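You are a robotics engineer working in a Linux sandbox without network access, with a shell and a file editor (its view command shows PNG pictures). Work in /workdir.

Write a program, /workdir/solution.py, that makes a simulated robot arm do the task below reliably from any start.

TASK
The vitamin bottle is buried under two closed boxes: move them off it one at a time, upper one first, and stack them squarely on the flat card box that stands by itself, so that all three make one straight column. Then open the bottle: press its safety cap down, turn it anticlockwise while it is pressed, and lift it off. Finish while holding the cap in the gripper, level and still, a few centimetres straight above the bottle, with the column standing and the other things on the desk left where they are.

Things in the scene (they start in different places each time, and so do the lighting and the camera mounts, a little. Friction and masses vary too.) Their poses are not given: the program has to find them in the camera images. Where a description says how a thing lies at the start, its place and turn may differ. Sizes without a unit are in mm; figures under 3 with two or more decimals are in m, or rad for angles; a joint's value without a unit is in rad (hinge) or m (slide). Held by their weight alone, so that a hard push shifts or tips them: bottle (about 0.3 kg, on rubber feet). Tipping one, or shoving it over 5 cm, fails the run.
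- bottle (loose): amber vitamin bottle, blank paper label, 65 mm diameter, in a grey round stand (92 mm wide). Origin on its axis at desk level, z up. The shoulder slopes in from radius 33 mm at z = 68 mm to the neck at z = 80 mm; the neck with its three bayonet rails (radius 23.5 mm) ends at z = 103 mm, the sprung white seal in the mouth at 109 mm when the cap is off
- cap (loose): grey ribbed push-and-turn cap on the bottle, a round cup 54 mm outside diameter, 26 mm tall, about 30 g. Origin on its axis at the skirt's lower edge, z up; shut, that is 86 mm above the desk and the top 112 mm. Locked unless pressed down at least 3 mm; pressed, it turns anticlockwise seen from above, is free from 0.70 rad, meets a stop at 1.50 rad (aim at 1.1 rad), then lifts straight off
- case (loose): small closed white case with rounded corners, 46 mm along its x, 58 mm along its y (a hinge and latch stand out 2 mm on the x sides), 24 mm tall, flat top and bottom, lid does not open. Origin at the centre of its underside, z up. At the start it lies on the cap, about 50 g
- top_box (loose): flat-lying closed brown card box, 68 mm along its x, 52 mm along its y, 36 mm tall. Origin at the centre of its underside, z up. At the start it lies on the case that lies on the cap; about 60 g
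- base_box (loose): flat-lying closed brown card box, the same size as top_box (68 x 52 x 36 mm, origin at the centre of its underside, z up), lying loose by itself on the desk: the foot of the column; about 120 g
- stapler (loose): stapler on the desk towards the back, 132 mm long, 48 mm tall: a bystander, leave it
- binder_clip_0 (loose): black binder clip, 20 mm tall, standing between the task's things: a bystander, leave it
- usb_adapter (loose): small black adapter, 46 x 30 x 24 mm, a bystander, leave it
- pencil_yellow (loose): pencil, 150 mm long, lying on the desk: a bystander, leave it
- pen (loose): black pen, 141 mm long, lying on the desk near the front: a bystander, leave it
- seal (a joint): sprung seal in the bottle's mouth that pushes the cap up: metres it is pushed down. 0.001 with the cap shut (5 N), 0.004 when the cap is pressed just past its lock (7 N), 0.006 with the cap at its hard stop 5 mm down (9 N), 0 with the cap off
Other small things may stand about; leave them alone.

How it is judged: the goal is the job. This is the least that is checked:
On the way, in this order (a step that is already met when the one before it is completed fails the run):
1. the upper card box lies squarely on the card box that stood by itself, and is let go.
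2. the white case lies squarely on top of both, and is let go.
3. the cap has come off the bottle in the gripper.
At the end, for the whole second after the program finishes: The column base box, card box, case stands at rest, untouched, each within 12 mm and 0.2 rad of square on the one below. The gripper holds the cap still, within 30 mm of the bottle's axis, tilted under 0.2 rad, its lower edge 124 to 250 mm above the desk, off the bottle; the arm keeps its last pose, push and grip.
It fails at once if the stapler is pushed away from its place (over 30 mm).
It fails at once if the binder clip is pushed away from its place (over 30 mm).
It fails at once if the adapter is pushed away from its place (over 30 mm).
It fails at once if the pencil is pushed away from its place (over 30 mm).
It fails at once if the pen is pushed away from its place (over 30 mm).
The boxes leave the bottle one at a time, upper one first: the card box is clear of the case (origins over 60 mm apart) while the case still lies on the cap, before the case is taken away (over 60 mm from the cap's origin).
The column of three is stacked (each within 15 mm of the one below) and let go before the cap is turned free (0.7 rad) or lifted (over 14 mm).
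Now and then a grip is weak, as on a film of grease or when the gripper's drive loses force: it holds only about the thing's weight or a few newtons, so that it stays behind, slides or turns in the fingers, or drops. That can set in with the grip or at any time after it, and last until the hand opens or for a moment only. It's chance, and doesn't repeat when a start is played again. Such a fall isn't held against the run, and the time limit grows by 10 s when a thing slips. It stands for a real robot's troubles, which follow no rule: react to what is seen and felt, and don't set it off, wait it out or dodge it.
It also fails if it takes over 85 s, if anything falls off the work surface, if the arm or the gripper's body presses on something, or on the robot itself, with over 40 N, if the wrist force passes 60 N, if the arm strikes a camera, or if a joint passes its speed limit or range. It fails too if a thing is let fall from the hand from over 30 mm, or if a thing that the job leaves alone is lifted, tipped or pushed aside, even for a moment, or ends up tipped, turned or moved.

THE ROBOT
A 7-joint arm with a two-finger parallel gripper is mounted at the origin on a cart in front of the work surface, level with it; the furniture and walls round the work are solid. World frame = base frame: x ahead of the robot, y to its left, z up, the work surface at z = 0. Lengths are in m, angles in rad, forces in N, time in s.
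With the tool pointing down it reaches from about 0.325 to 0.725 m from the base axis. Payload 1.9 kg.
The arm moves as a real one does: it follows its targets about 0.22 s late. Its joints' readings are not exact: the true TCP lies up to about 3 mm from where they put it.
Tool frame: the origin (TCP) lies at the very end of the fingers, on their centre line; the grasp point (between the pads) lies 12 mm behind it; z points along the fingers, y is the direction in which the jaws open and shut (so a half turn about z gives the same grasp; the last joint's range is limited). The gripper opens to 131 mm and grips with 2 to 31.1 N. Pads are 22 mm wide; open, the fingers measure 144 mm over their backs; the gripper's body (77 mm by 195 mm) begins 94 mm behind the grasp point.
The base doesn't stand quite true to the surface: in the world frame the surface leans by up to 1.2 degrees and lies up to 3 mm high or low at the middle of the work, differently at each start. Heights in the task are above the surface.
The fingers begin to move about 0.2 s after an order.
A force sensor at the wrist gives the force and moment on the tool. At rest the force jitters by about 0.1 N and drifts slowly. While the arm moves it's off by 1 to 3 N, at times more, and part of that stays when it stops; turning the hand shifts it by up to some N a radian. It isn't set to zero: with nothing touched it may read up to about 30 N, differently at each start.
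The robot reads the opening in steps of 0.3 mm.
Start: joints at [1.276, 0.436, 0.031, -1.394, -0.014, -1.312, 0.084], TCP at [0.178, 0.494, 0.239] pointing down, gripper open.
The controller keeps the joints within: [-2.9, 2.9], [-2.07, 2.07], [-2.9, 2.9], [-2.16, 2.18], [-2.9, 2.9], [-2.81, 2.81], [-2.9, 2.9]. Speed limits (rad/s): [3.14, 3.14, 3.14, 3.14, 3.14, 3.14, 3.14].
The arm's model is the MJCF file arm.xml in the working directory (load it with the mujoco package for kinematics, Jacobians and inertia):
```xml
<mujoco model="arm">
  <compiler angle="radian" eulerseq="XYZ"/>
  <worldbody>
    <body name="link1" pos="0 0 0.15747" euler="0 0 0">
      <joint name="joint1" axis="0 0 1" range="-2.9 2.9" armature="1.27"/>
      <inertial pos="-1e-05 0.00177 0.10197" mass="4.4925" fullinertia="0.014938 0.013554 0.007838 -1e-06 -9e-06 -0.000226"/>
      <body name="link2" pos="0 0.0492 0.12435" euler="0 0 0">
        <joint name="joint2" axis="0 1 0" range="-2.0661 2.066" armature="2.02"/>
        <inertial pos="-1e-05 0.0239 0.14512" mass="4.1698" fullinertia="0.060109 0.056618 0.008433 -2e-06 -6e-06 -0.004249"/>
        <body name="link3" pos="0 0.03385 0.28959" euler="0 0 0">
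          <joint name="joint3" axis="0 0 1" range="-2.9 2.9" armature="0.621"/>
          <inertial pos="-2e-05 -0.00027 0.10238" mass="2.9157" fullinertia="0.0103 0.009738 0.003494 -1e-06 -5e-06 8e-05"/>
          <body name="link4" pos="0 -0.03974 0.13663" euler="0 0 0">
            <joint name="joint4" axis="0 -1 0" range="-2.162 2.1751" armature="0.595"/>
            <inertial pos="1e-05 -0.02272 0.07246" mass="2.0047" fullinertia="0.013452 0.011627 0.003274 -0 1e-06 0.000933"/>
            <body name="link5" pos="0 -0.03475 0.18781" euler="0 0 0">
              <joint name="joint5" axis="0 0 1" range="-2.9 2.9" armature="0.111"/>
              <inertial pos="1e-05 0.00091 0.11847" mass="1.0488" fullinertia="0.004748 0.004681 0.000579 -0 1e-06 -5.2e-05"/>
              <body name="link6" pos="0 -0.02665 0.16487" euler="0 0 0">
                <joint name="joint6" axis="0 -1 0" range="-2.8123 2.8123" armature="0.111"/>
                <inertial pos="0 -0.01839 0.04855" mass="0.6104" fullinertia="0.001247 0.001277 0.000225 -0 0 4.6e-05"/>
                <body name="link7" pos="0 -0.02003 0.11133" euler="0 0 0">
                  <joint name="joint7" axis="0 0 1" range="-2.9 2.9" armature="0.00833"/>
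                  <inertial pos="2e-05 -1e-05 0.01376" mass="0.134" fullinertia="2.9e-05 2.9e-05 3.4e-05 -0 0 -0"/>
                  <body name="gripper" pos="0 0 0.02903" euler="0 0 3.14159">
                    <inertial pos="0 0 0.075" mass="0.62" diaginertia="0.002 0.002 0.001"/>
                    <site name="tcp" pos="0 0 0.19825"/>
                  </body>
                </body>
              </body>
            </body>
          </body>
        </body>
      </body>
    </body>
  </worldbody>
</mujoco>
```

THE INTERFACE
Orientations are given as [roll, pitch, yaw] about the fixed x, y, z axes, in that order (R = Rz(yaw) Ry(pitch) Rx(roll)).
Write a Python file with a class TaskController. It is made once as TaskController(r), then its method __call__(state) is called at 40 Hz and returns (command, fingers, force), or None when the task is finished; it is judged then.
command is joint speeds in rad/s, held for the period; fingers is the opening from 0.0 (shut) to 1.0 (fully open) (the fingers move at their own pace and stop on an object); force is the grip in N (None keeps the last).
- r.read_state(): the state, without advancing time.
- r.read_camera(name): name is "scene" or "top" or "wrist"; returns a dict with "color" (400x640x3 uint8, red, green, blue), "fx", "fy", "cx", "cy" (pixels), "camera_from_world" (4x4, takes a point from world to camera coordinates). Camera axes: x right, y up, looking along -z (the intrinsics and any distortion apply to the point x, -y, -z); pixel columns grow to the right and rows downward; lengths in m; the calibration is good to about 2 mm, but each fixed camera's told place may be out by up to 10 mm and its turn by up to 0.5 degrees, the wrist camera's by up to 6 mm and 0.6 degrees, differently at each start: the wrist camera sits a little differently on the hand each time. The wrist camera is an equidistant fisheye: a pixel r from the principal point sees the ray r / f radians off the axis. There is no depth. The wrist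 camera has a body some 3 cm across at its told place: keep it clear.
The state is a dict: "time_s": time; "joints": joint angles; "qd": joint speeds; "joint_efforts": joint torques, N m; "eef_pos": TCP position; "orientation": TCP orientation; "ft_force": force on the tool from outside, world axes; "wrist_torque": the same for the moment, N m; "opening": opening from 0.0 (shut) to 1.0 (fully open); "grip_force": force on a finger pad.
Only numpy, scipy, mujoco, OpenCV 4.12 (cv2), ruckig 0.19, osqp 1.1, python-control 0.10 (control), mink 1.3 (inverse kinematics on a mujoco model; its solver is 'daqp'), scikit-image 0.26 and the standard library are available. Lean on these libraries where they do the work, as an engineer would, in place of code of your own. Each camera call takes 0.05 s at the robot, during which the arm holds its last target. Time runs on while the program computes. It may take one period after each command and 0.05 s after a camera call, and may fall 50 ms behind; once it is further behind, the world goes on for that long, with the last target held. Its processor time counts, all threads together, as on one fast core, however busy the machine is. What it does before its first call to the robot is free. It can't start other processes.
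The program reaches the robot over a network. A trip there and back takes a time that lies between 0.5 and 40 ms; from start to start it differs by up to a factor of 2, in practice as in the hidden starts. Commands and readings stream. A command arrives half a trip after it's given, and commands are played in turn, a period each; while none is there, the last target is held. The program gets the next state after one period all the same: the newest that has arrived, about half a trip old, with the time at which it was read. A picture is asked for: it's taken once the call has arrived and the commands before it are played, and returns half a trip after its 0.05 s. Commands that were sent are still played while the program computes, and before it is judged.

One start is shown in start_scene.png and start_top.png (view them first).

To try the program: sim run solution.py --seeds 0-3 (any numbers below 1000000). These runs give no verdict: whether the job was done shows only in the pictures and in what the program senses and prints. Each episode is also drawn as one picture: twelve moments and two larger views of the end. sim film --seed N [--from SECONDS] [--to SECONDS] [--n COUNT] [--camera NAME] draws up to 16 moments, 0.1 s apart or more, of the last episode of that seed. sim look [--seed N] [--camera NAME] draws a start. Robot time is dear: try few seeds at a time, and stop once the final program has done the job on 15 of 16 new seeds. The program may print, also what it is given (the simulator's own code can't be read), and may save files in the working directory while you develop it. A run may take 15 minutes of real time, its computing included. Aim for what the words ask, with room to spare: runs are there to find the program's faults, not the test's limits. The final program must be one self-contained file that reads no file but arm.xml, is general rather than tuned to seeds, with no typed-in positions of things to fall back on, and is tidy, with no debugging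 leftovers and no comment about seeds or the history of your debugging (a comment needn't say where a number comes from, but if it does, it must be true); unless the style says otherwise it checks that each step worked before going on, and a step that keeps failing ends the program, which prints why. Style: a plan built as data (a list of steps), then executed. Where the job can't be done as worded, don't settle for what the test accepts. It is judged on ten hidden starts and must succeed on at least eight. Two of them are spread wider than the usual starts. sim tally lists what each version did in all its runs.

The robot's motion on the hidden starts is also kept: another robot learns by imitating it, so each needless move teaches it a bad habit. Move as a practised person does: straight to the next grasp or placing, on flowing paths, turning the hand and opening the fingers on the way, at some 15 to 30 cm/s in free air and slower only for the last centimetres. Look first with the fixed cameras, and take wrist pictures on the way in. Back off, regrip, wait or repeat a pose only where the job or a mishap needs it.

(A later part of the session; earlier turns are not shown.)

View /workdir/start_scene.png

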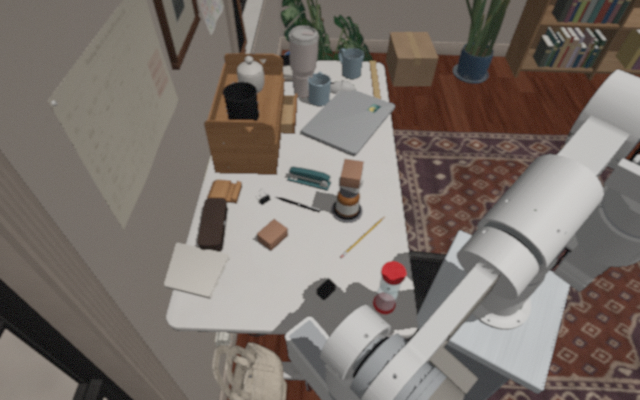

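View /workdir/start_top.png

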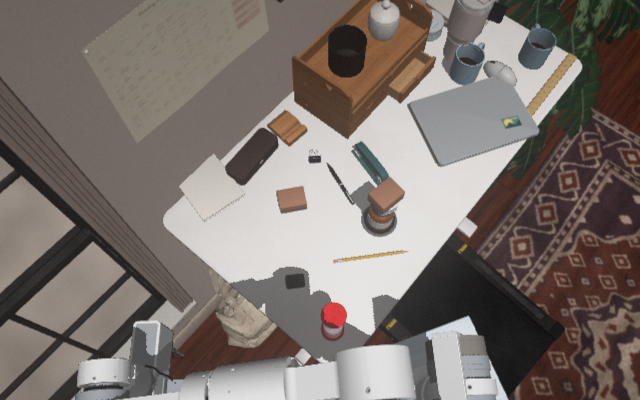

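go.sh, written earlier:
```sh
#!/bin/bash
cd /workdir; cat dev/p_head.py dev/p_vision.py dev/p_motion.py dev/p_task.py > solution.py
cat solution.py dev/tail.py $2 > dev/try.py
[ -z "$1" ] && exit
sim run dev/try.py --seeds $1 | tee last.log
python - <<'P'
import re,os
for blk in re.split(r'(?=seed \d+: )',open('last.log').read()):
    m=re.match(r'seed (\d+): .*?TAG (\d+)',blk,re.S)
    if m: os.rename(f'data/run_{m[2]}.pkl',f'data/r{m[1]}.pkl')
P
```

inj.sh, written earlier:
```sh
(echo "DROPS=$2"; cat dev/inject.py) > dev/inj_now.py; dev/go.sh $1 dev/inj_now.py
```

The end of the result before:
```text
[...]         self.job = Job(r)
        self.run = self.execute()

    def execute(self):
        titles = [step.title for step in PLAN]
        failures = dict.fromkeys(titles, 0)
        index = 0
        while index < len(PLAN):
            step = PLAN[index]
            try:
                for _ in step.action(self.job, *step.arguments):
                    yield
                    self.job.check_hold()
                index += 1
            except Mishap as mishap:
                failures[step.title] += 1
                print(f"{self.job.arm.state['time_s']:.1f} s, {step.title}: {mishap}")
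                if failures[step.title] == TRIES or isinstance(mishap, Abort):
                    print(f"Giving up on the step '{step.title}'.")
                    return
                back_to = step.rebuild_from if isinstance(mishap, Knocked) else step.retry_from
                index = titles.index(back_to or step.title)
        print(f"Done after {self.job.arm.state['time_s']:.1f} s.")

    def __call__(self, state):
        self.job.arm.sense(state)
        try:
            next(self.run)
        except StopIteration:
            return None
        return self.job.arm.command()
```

```bash
cd /workdir && cat dev/go.sh && wc -l dev/p_*.py && cat dev/p_head.py dev/p_vision.py
```

```bash
cd /workdir && cat dev/p_motion.py; cat dev/tail.py; cat dev/inject.py dev/inj.sh
```

```bash
cd /workdir && cat -n dev/p_task.py | head -330
```

```bash
cd /workdir && cat -n dev/p_task.py | tail -n +331; sim tally
```

```text
#!/bin/bash
cd /workdir; cat dev/p_head.py dev/p_vision.py dev/p_motion.py dev/p_task.py > solution.py
cat solution.py dev/tail.py $2 > dev/try.py
[ -z "$1" ] && exit
sim run dev/try.py --seeds $1 | tee last.log
python - <<'P'
import re,os
for blk in re.split(r'(?=seed \d+: )',open('last.log').read()):
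    m=re.match(r'seed (\d+): .*?TAG (\d+)',blk,re.S)
    if m: os.rename(f'data/run_{m[2]}.pkl',f'data/r{m[1]}.pkl')
P
   26 dev/p_head.py
  126 dev/p_motion.py
  778 dev/p_task.py
  436 dev/p_vision.py
 1366 total
"""Unstack two boxes from a vitamin bottle into a column, then take off its push-and-turn cap.

The job is the list PLAN at the end of the file.  Each step is a generator that is advanced once
per control period, so the arm keeps moving while pictures are worked on.  Things are found
roughly with the fixed cameras and exactly with the wrist camera, whose mount is first calibrated
on the finger pads.
"""
from collections import deque
from dataclasses import dataclass, field, replace
from functools import cached_property
from itertools import product

import cv2
import mink
import mujoco
import numpy as np
import ruckig
from scipy.spatial.transform import Rotation
from skimage.feature import peak_local_max

cv2.setNumThreads(1)

DT = 0.025
STROKE = 0.131
PI = np.pi
REACH = (0.31, 0.73)


# ---------------------------------------------------------------------------------- geometry

def frame(position, rotvec):
    T = np.eye(4)
    T[:3, :3] = cv2.Rodrigues(np.asarray(rotvec, float))[0]
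    T[:3, 3] = position
    return T


def upright(pose):
    """Frame of a thing that lies flat at pose (x, y, z, yaw)."""
    return frame(pose[:3], [0, 0, pose[3]])


def hand_frame(pose):
    """Tool frame for (x, y, z, yaw, lean): pointing down, leant about the jaws' axis."""
    return upright(pose) @ frame(0, [0, pose[4], 0]) @ np.diag([1.0, -1.0, -1.0, 1.0])


def apply(T, points):
    return points @ T[:3, :3].T + T[:3, 3]


def nearest(angle, reference, period=PI):
    """The angle, shifted by whole periods to lie closest to the reference."""
    return reference + (angle - reference + period / 2) % period - period / 2


def complete(work):
    """Run a generator to its end at once, for when the arm is standing still anyway."""
    while True:
        try:
            next(work)
        except StopIteration as end:
            return end.value


# ---------------------------------------------------------------------------------- colour cues

def card_colour(rgb):
    r, g, b = np.moveaxis(rgb, -1, 0)
    hue = (g - b) / np.maximum(r - b, 1)
    saturation = (r - b) / (r + 10)
    return (np.clip((saturation - 0.08) / 0.1, 0, 1) * np.clip((0.66 - saturation) / 0.1, 0, 1)
            * np.clip(2.5 - np.abs(hue - 0.33) / 0.06, 0, 1))


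def pad_colour(rgb):
    r, g, b = np.moveaxis(rgb, -1, 0)
    return np.clip((r - g - 2 * np.abs(g - b)) / (r + 10) / 0.2, 0, 1)


def white_colour(rgb):
    return np.clip((rgb.min(-1) - 60) / 15, 0, 1) * (np.ptp(rgb, axis=-1) < 0.2 * rgb.max(-1))


def grey_colour(rgb):
    return (rgb.max(-1) > 35) * (rgb.min(-1) < 185) * (np.ptp(rgb, axis=-1) < 0.25 * rgb.max(-1))


def brightness(rgb):
    return np.log(rgb.mean(-1) + 10)


def darkness(rgb):
    return -brightness(rgb)


# ---------------------------------------------------------------------------------- shapes

@dataclass(frozen=True)
class Shape:
    """A prism over a rounded rectangle; origin at the centre of its underside."""
    length: float
    width: float
    height: float
    corner: float
    colour: object              # how well a colour fits its top, 0 to 1
    cue: object                 # a function of colour that falls across its outline

    @cached_property
    def outline(self):
        """Points round the footprint, about 3 mm apart, and their outward normals."""
        points, normals = [], []
        half = np.array([self.length, self.width]) / 2 - self.corner
        for k, signs in enumerate([(1, 1), (-1, 1), (-1, -1), (1, -1)]):
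            centre = half * signs
            normal = np.array([np.cos(k * PI / 2), np.sin(k * PI / 2)])
            side = 2 * half[(k + 1) % 2]
            count = round(side / 0.003)
            for s in (np.arange(count) + 0.5) / max(count, 1):
                points.append(centre + self.corner * normal + s * side * normal[::-1] * (1, -1))
                normals.append(normal)
            count = round(self.corner * PI / 2 / 0.003)
            for a in (k + (np.arange(count) + 0.5) / max(count, 1)) * PI / 2:
                normals.append(np.array([np.cos(a), np.sin(a)]))
                points.append(centre + self.corner * normals[-1])
        return np.pad(points, ((0, 0), (0, 1))), np.pad(normals, ((0, 0), (0, 1)))

    def edges(self, eye, stacked=False):
        """Edges seen from `eye` (in the shape's frame): (points, normals, cue) for each kind."""
        foot, normals = self.outline
        rim = foot + (0, 0, self.height)
        facing = np.einsum("ij,ij->i", eye - rim, normals)
        near = facing * self.height > 0.0004
        found = [(rim[near], normals[near], brightness), (rim[~near], normals[~near], self.cue)]
        if self.cue is card_colour and not stacked:
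            found.append((foot[near], normals[near], self.cue))
        return found

    def on_its_sides(self):
        """The same thing standing on its long side and on its short side."""
        return [replace(self, length=length, width=self.height, height=height, corner=0.0)
                for length, height in ((self.length, self.width), (self.width, self.length))]


BOX = Shape(0.068, 0.052, 0.036, 0.0, card_colour, card_colour)
CASE = Shape(0.0575, 0.0455, 0.024, 0.009, white_colour, brightness)   # its long side taken as x, like the boxes'
CAP = Shape(0.054, 0.054, 0.026, 0.027, grey_colour, darkness)
STAND = Shape(0.092, 0.092, 0.005, 0.046, grey_colour, darkness)
CAP_SEAT = 0.086                                       # lower edge of the shut cap above the desk

ALL_YAWS, NEAR_YAWS = np.arange(-24, 24) * PI / 48, np.arange(-3, 4) * PI / 48


def pad_edges(opening):
    """Outline of both finger pads as the wrist camera sees it, in the tool frame."""
    half, thick, inset, length = 0.0098, 0.0031, 0.0035, 0.0649
    s = np.linspace(0.1, 0.9, 10)[:, None]
    found = []
    for side in (-1, 1):
        inner, outer = side * opening / 2, side * (opening / 2 + thick)
        for a, b, normal in [((-half, inner, -inset), (half, inner, -inset), (0, -side, 0)),
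                             ((-half, inner, -inset), (-half, inner, -length), (-1, 0, 0)),
                             ((half, outer, -inset), (half, outer, -length), (1, 0, 0)),
                             ((-half, outer, -length), (half, outer, -length), (0, side, 0))]:
            along = np.subtract(b, a)
            found.append((a + s * along, np.tile(normal, (len(s), 1)), np.tile(along, (len(s), 1))))
    return [np.vstack(part) for part in zip(*found)]


# ---------------------------------------------------------------------------------- pictures

class View:
    """One picture with its camera model.  Wrist pictures also know where the hand was."""

    def __init__(self, shot, wrist=None, opening=0.0, load=None):
        self.image = shot["color"]
        self.focal = np.array([shot["fx"], shot["fy"]])
        self.centre = np.array([shot["cx"], shot["cy"]])
        self.told = np.linalg.inv(shot["camera_from_world"])
        self.wrist, self.opening = wrist, opening
        if wrist:
            self.hand = self.told @ np.linalg.inv(wrist.told)
            self.blockers = [((-0.040, -0.100, -0.175), (0.040, 0.100, -0.143))]
            for side in (-1, 1):
                for half, thick, tip in ((0.012, 0.009, 0.001), (0.016, 0.050, -0.108)):
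                    y = sorted([side * (opening / 2 - 0.001), side * (opening / 2 + thick)])
                    self.blockers.append(((-half, y[0], -0.145), (half, y[1], tip)))
            if load is not None:
                self.blockers.append(load)

    @cached_property
    def white(self):
        """Colour of the lit desk."""
        sparse = self.image[::8, ::8].reshape(-1, 3).astype(np.float32)
        grey = sparse[np.ptp(sparse, axis=1) <= 0.15 * sparse.max(1)]
        return np.median(grey[grey.sum(1) >= np.percentile(grey.sum(1), 70)], axis=0)

    @property
    def pose(self):
        return self.hand @ self.wrist.mount if self.wrist else self.told

    def pixels(self, points):
        """Project points that are given in camera coordinates."""
        xy, depth = points[:, :2] * (1, -1), -points[:, 2]
        if self.wrist:
            radius = np.hypot(xy[:, 0], xy[:, 1]) + 1e-12
            depth = radius / np.arctan2(radius, depth)
        return self.centre + self.focal * xy / depth[:, None]

    def project(self, points):
        return self.pixels(apply(np.linalg.inv(self.pose), points))

    def colours(self, uv):
        """White-balanced colours at a 2-D array of pixel positions."""
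        rgb = cv2.remap(self.image, uv.astype(np.float32), None, cv2.INTER_LINEAR,
                        borderMode=cv2.BORDER_REPLICATE)
        return rgb * (200 / self.white)

    def sees(self, points):
        """Which world points are in the picture and not behind the hand or what it holds."""
        uv = self.project(points)
        seen = ((uv > 4) & (uv < np.array(self.image.shape[1::-1]) - 5)).all(1)
        if self.wrist:
            eye = self.wrist.mount[:3, 3]
            rays = (apply(np.linalg.inv(self.hand), points) - eye).T + 1e-9
            for low, high in self.blockers:
                a, b = (low - eye)[:, None] / rays, (high - eye)[:, None] / rays
                enter, leave = np.minimum(a, b).max(0), np.maximum(a, b).min(0)
                seen &= (enter > leave) | (enter > 1) | (leave < 0)
        return seen

    def match(self, T, points, normals, tangents, cue, reach):
        """Look across model edges for picture edges; T takes the points to the camera.

        Returns which points found one, where, and the edges' normals in the picture."""
        uv, out, along = (self.pixels(apply(T, points + 1e-4 * d)) for d in (0, normals, tangents))
        across = (along - uv)[:, ::-1] * (1, -1)
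        across *= (np.sign(np.einsum("ij,ij->i", across, out - uv))
                   / (np.linalg.norm(across, axis=1) + 1e-12))[:, None]
        steps = np.arange(-reach - 2, reach + 2.1, 0.5)
        rgb = self.colours(uv[:, None] + steps[:, None] * across[:, None])
        level = cue(rgb)
        drop = np.clip(level[:, :-6] - level[:, 6:], 0, 0.6)
        score = drop * np.linalg.norm(rgb[:, 2:-4] - rgb[:, 4:-2], axis=-1)
        steps = steps[3:-3]
        best = np.argmax((score ** 0.5 * np.exp(-0.5 * (steps / reach) ** 2))[:, 1:-1], 1) + 1
        rows = np.arange(len(uv))
        before, peak, after = (score[rows, best + k] for k in (-1, 0, 1))
        shift = np.clip(0.5 * (after - before) / np.maximum(2 * peak - before - after, 1e-6), -1, 1)
        found = (drop[rows, best] > 0.12) & (peak > 1.5)
        return found, uv + (steps[best] + 0.5 * shift)[:, None] * across, across


def fit_edges(sightings, prior, sigma, reaches, stiffness):
    """Adjust parameters until model edges lie on picture edges (a generator: yields between rounds).

    `sightings(p)` lists (view, to_camera, points, normals, tangents, cue), where to_camera(p) is
    the frame of the points as the camera sees it.  `stiffness` weighs a pixel's miss against one
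    `sigma` from the prior.  Returns the parameters and the share of edge
    points that agree with them."""
    p = np.array(prior, float)
    sigma, agree = np.asarray(sigma), 0.0
    for reach in reaches:
        groups, total = {}, 0
        for view, to_camera, points, normals, tangents, cue in sightings(p):
            if len(points):
                found, uv, across = view.match(to_camera(p), points, normals, tangents, cue, reach)
                groups.setdefault((view, to_camera), []).append((points[found], uv[found], across[found]))
                total += len(points)
        matches = [(*key, *map(np.vstack, zip(*parts))) for key, parts in groups.items()]
        if sum(len(m[2]) for m in matches) < 12:
            return p, 0.0

        def misses(u):
            return np.concatenate([
                np.einsum("ij,ij->i", view.pixels(apply(to_camera(p + u * sigma), points)) - uv, across)
                for view, to_camera, points, uv, across in matches])

        miss = misses(0 * p)
        slope = np.column_stack([(misses(1e-3 * e) - miss) / 1e-3 for e in np.eye(len(p))])
        u = np.zeros(len(p))
        for scale in np.geomspace(reach, max(0.5, reach / 6), 6):
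            weight = stiffness / (1 + ((miss + slope @ u) / scale) ** 2) ** 2
            u = np.linalg.solve(slope.T * weight @ slope + np.eye(len(p)),
                                (prior - p) / sigma - slope.T @ (weight * miss))
        agree = np.sum(np.abs(miss + slope @ u) < 1.2) / total
        p = p + u * sigma
        yield
    return p, agree


class WristCamera:
    """Where the wrist camera sits on the hand: as told, and as measured on the finger pads."""

    def __init__(self, told):
        self.told, self.mount = told, told
        self.calibrated = False

    def calibrate(self, views):
        def to_camera(p):
            return np.linalg.inv(self.told @ frame(p[:3], p[3:]))

        sightings = [(view, to_camera, *pad_edges(view.opening), pad_colour) for view in views]
        error, agree = yield from fit_edges(lambda p: sightings, np.zeros(6), [0.003] * 3 + [0.005] * 3,
                                            (14, 6, 2), 0.5)
        self.calibrated = agree > 0.75
        if agree > 0.4:
            self.mount = self.told @ frame(error[:3], error[3:])


def fit_pose(shape, views, prior, sigma, reaches=(6, 3, 2), stacked=False):
    """Pose (x, y, z, yaw) of a flat-lying thing that best explains its edges in the views."""
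    def seen_from(view):
        camera_from_world = np.linalg.inv(view.pose)
        return lambda p: camera_from_world @ upright(p)

    cameras = [(view, seen_from(view)) for view in views]

    def sightings(p):
        T = upright(p)
        for view, to_camera in cameras:
            for points, normals, cue in shape.edges(apply(np.linalg.inv(T), view.pose[:3, 3]), stacked):
                seen = view.sees(apply(T, points))
                yield (view, to_camera, points[seen], normals[seen],
                       normals[seen][:, [1, 0, 2]] * (-1, 1, 0), cue)

    return (yield from fit_edges(sightings, prior, sigma, reaches, 0.12))


def plane_grid(centre, z, radius, cell):
    axis = np.arange(-round(radius / cell), round(radius / cell) + 1) * cell
    x, y = np.meshgrid(centre[0] + axis, centre[1] + axis, indexing="ij")
    return np.stack([x, y, np.full_like(x, z)], -1)


def rectify(view, grid, shape):
    """A view laid on a grid: where it shows the grid, the shape's colour there, and its gradients."""
    size = len(grid)
    rgb = view.colours(view.project(grid.reshape(-1, 3)).reshape(size, size, 2))
    seen = view.sees(grid[::2, ::2].reshape(-1, 3)).reshape(grid[::2, ::2].shape[:2])
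    seen = cv2.resize(seen.astype(np.float32), (size, size)) > 0.99
    colour = shape.colour(rgb)
    level = brightness(rgb) + (colour if shape.colour is card_colour else 0)
    return seen, colour, np.array(np.gradient(cv2.GaussianBlur(level.astype(np.float32), (0, 0), 0.7)))


def score_rims(shape, views, centre, radius, yaws, before):
    """Maps, within `radius` of centre (x, y, z), of the best pose at each place and of its score.

    The views are laid over each other at the height of the upper rim.  Edges along the rim count,
    however faint, unless the views `before` had them too.  Edges just inside the rim, a wrong colour
    on top, and a side that faces the camera but shows no edge all count against a pose.  A whole, clear
    outline scores about 0.5."""
    cell = np.clip(radius / 20, 0.001, 0.0015)
    margin = np.hypot(shape.length, shape.width) / 2 + 2 * cell
    grid = plane_grid(centre, centre[2] + shape.height, radius + margin, cell)
    size = len(grid)
    old = np.full((size, size), np.inf)
    for view in before:
        seen, _, slope = rectify(view, grid, shape)
        old = np.minimum(old, np.where(seen, cv2.dilate(np.hypot(*slope), np.ones((5, 5))), np.inf))
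        yield
    new = (old < 0.025) | np.isinf(old)
    maps, fill = np.zeros((5, size, size), np.float32), np.ones((size, size), np.float32)
    for view in views:
        seen, colour, (gx, gy) = rectify(view, grid, shape)
        power, counts = gx * gx + gy * gy, seen & new
        if before and shape.colour is white_colour:     # on the desk, other things' edges abound
            counts &= cv2.erode(np.uint8(colour > 0), np.ones((5, 5))) > 0
        maps[:2] -= counts * 0.15 * np.array([gx, gy]) / (np.sqrt(power) + 0.05)
        maps[2:4] += counts * 0.5 * np.array([gx * gx - gy * gy, 2 * gx * gy]) / (power + 0.007 ** 2)
        maps[4] += seen * 0.4 * power / (power + 0.015 ** 2)
        fill = np.minimum(fill, np.where(seen, colour, 1))
        yield
    maps = np.array([cv2.GaussianBlur(m, (0, 0), 0.6) for m in maps]) / len(views)
    span = 2 * round(radius / cell) + 1
    inner = (slice((size - span) // 2, (size + span) // 2),) * 2
    places = grid[inner][..., :2]
    base = 0.6 * (cv2.GaussianBlur(fill, (0, 0), shape.width / 5 / cell)[inner] - 1)
    base -= 0.1 * np.sum((places - centre[:2]) ** 2, -1) / radius ** 2
    windows = np.lib.stride_tricks.sliding_window_view(maps, (span, span), axis=(1, 2))
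    eyes = np.array([view.pose[:2, 3] - centre[:2] for view in views])
    poses = np.dstack([places, np.full((span, span, 2), centre[2])])
    best = np.full((span, span), -np.inf)
    for k, yaw in enumerate(yaws[:1] if shape is CAP else yaws):
        points, normals = (apply(upright([0, 0, 0, yaw]), part)[:, :2] for part in shape.outline)
        rim, inside = (np.rint(p.T / cell).astype(int) + (size - span) // 2
                       for p in (points, points - max(0.004, 3 * cell) * normals))
        nx, ny = normals.T.astype(np.float32)
        score = (np.tensordot([nx, ny, nx * nx - ny * ny, 2 * nx * ny], windows[:4, rim[0], rim[1]], 2)
                 / len(points) - windows[4, inside[0], inside[1]].mean(0) + base)
        score -= 0.3 * (np.clip((eyes @ normals.T - 0.02) / 0.04, 0, 1).mean() - 0.35) * (radius < 0.05)
        poses[score > best, 3] = yaw
        best = np.maximum(best, score)
        if k % 16 == 15:
            yield
    return poses, best


def search_rim(shape, views, centre, radius, yaws=ALL_YAWS, before=()):
    """The best pose near a place, and its score."""
    poses, scores = yield from score_rims(shape, views, centre, radius, yaws, before)
    return poses[np.unravel_index(np.argmax(scores), scores.shape)], scores.max()


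def search_widely(shapes, views, centre, radius, avoid, before):
    """Likely places over a wide area, each tried with all shapes: a list of (score, pose, shape)."""
    poses, scores = complete(score_rims(shapes[0], views, centre, radius, ALL_YAWS[::2], before))
    for taken in avoid:
        scores[np.linalg.norm(poses[..., :2] - taken[:2], axis=-1) < 0.042] = scores.min()
    found = []
    for peak in poses[tuple(peak_local_max(scores, min_distance=14, num_peaks=3, exclude_border=False).T)]:
        for shape in shapes:
            pose = peak if shape is shapes[0] else complete(search_rim(shape, views, peak[:3], 0.025))[0]
            rim = apply(upright(pose), shape.outline[0] + (0, 0, shape.height))
            fits = [complete(search_rim(shape, [view], pose[:3], 0.008, pose[3] + NEAR_YAWS, before))
                    for view in views if view.sees(rim).mean() > 0.7]
            if len(fits) > 1:
                found.append((np.mean([fit[1] for fit in fits]), np.mean([fit[0] for fit in fits], axis=0), shape))
    return found


def find_card_box(top, scene, z, other=None):
    """Rough pose of a card box whose underside is at height z, and how box-like it looks (about 1).

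    `other` is the pose of a box that has been found already."""
    cell = 0.004
    grid = plane_grid((np.mean(REACH) - 0.1, 0.0), z + BOX.height, REACH[1] / 2 + 0.1, cell)

    def lit_card(view, points):
        rgb = view.colours(view.project(points.reshape(-1, 3)).reshape(*points.shape[:2], 2))
        return (card_colour(rgb) * np.clip((rgb[..., 0] - 100) / 25, 0, 1)).astype(np.float32)

    def blobs(view):
        lit = lit_card(view, grid)
        return cv2.GaussianBlur(lit, (0, 0), 0.014 / cell) - 0.8 * cv2.GaussianBlur(lit, (0, 0), 0.04 / cell)

    slack = np.ones((9, 9), np.uint8)      # the two cameras may disagree by their mounting errors
    score = blobs(top) + 0.6 * cv2.dilate(blobs(scene), slack)
    distance = np.hypot(grid[..., 0], grid[..., 1])
    score[(distance < REACH[0]) | (distance > REACH[1])] = 0
    if other is not None:
        eye, ray = top.pose[:3, 3], other[:3] + (0, 0, BOX.height) - top.pose[:3, 3]
        score[np.linalg.norm(np.cross(grid - eye, ray), axis=-1) < 0.055 * np.linalg.norm(ray)] = 0
    centre = grid[np.unravel_index(np.argmax(score), score.shape)]
    patch = plane_grid(centre, centre[2], 0.06, 0.0015)
    lit = cv2.morphologyEx((lit_card(top, patch) > 0.5).astype(np.uint8), cv2.MORPH_OPEN, slack)
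    outlines = cv2.findContours(lit, cv2.RETR_EXTERNAL, cv2.CHAIN_APPROX_NONE)[0]
    if not outlines:
        return None, 0.0
    columns, rows = max(outlines, key=cv2.contourArea)[:, 0].T
    xy, sides, degrees = cv2.minAreaRect(patch[rows, columns, :2].astype(np.float32))
    return np.r_[xy, z, np.radians(degrees) + (sides[0] < sides[1]) * PI / 2], score.max()


def maybe_solid(views, points):
    """Points through which no view sees the bare desk."""
    solid = np.ones(len(points), bool)
    for view in views:
        rgb = view.colours(view.project(points)[None])[0]
        solid &= ~((np.ptp(rgb, axis=1) < 0.14 * rgb.max(1)) & (rgb.min(1) > 85) & view.sees(points))
    return solid
```

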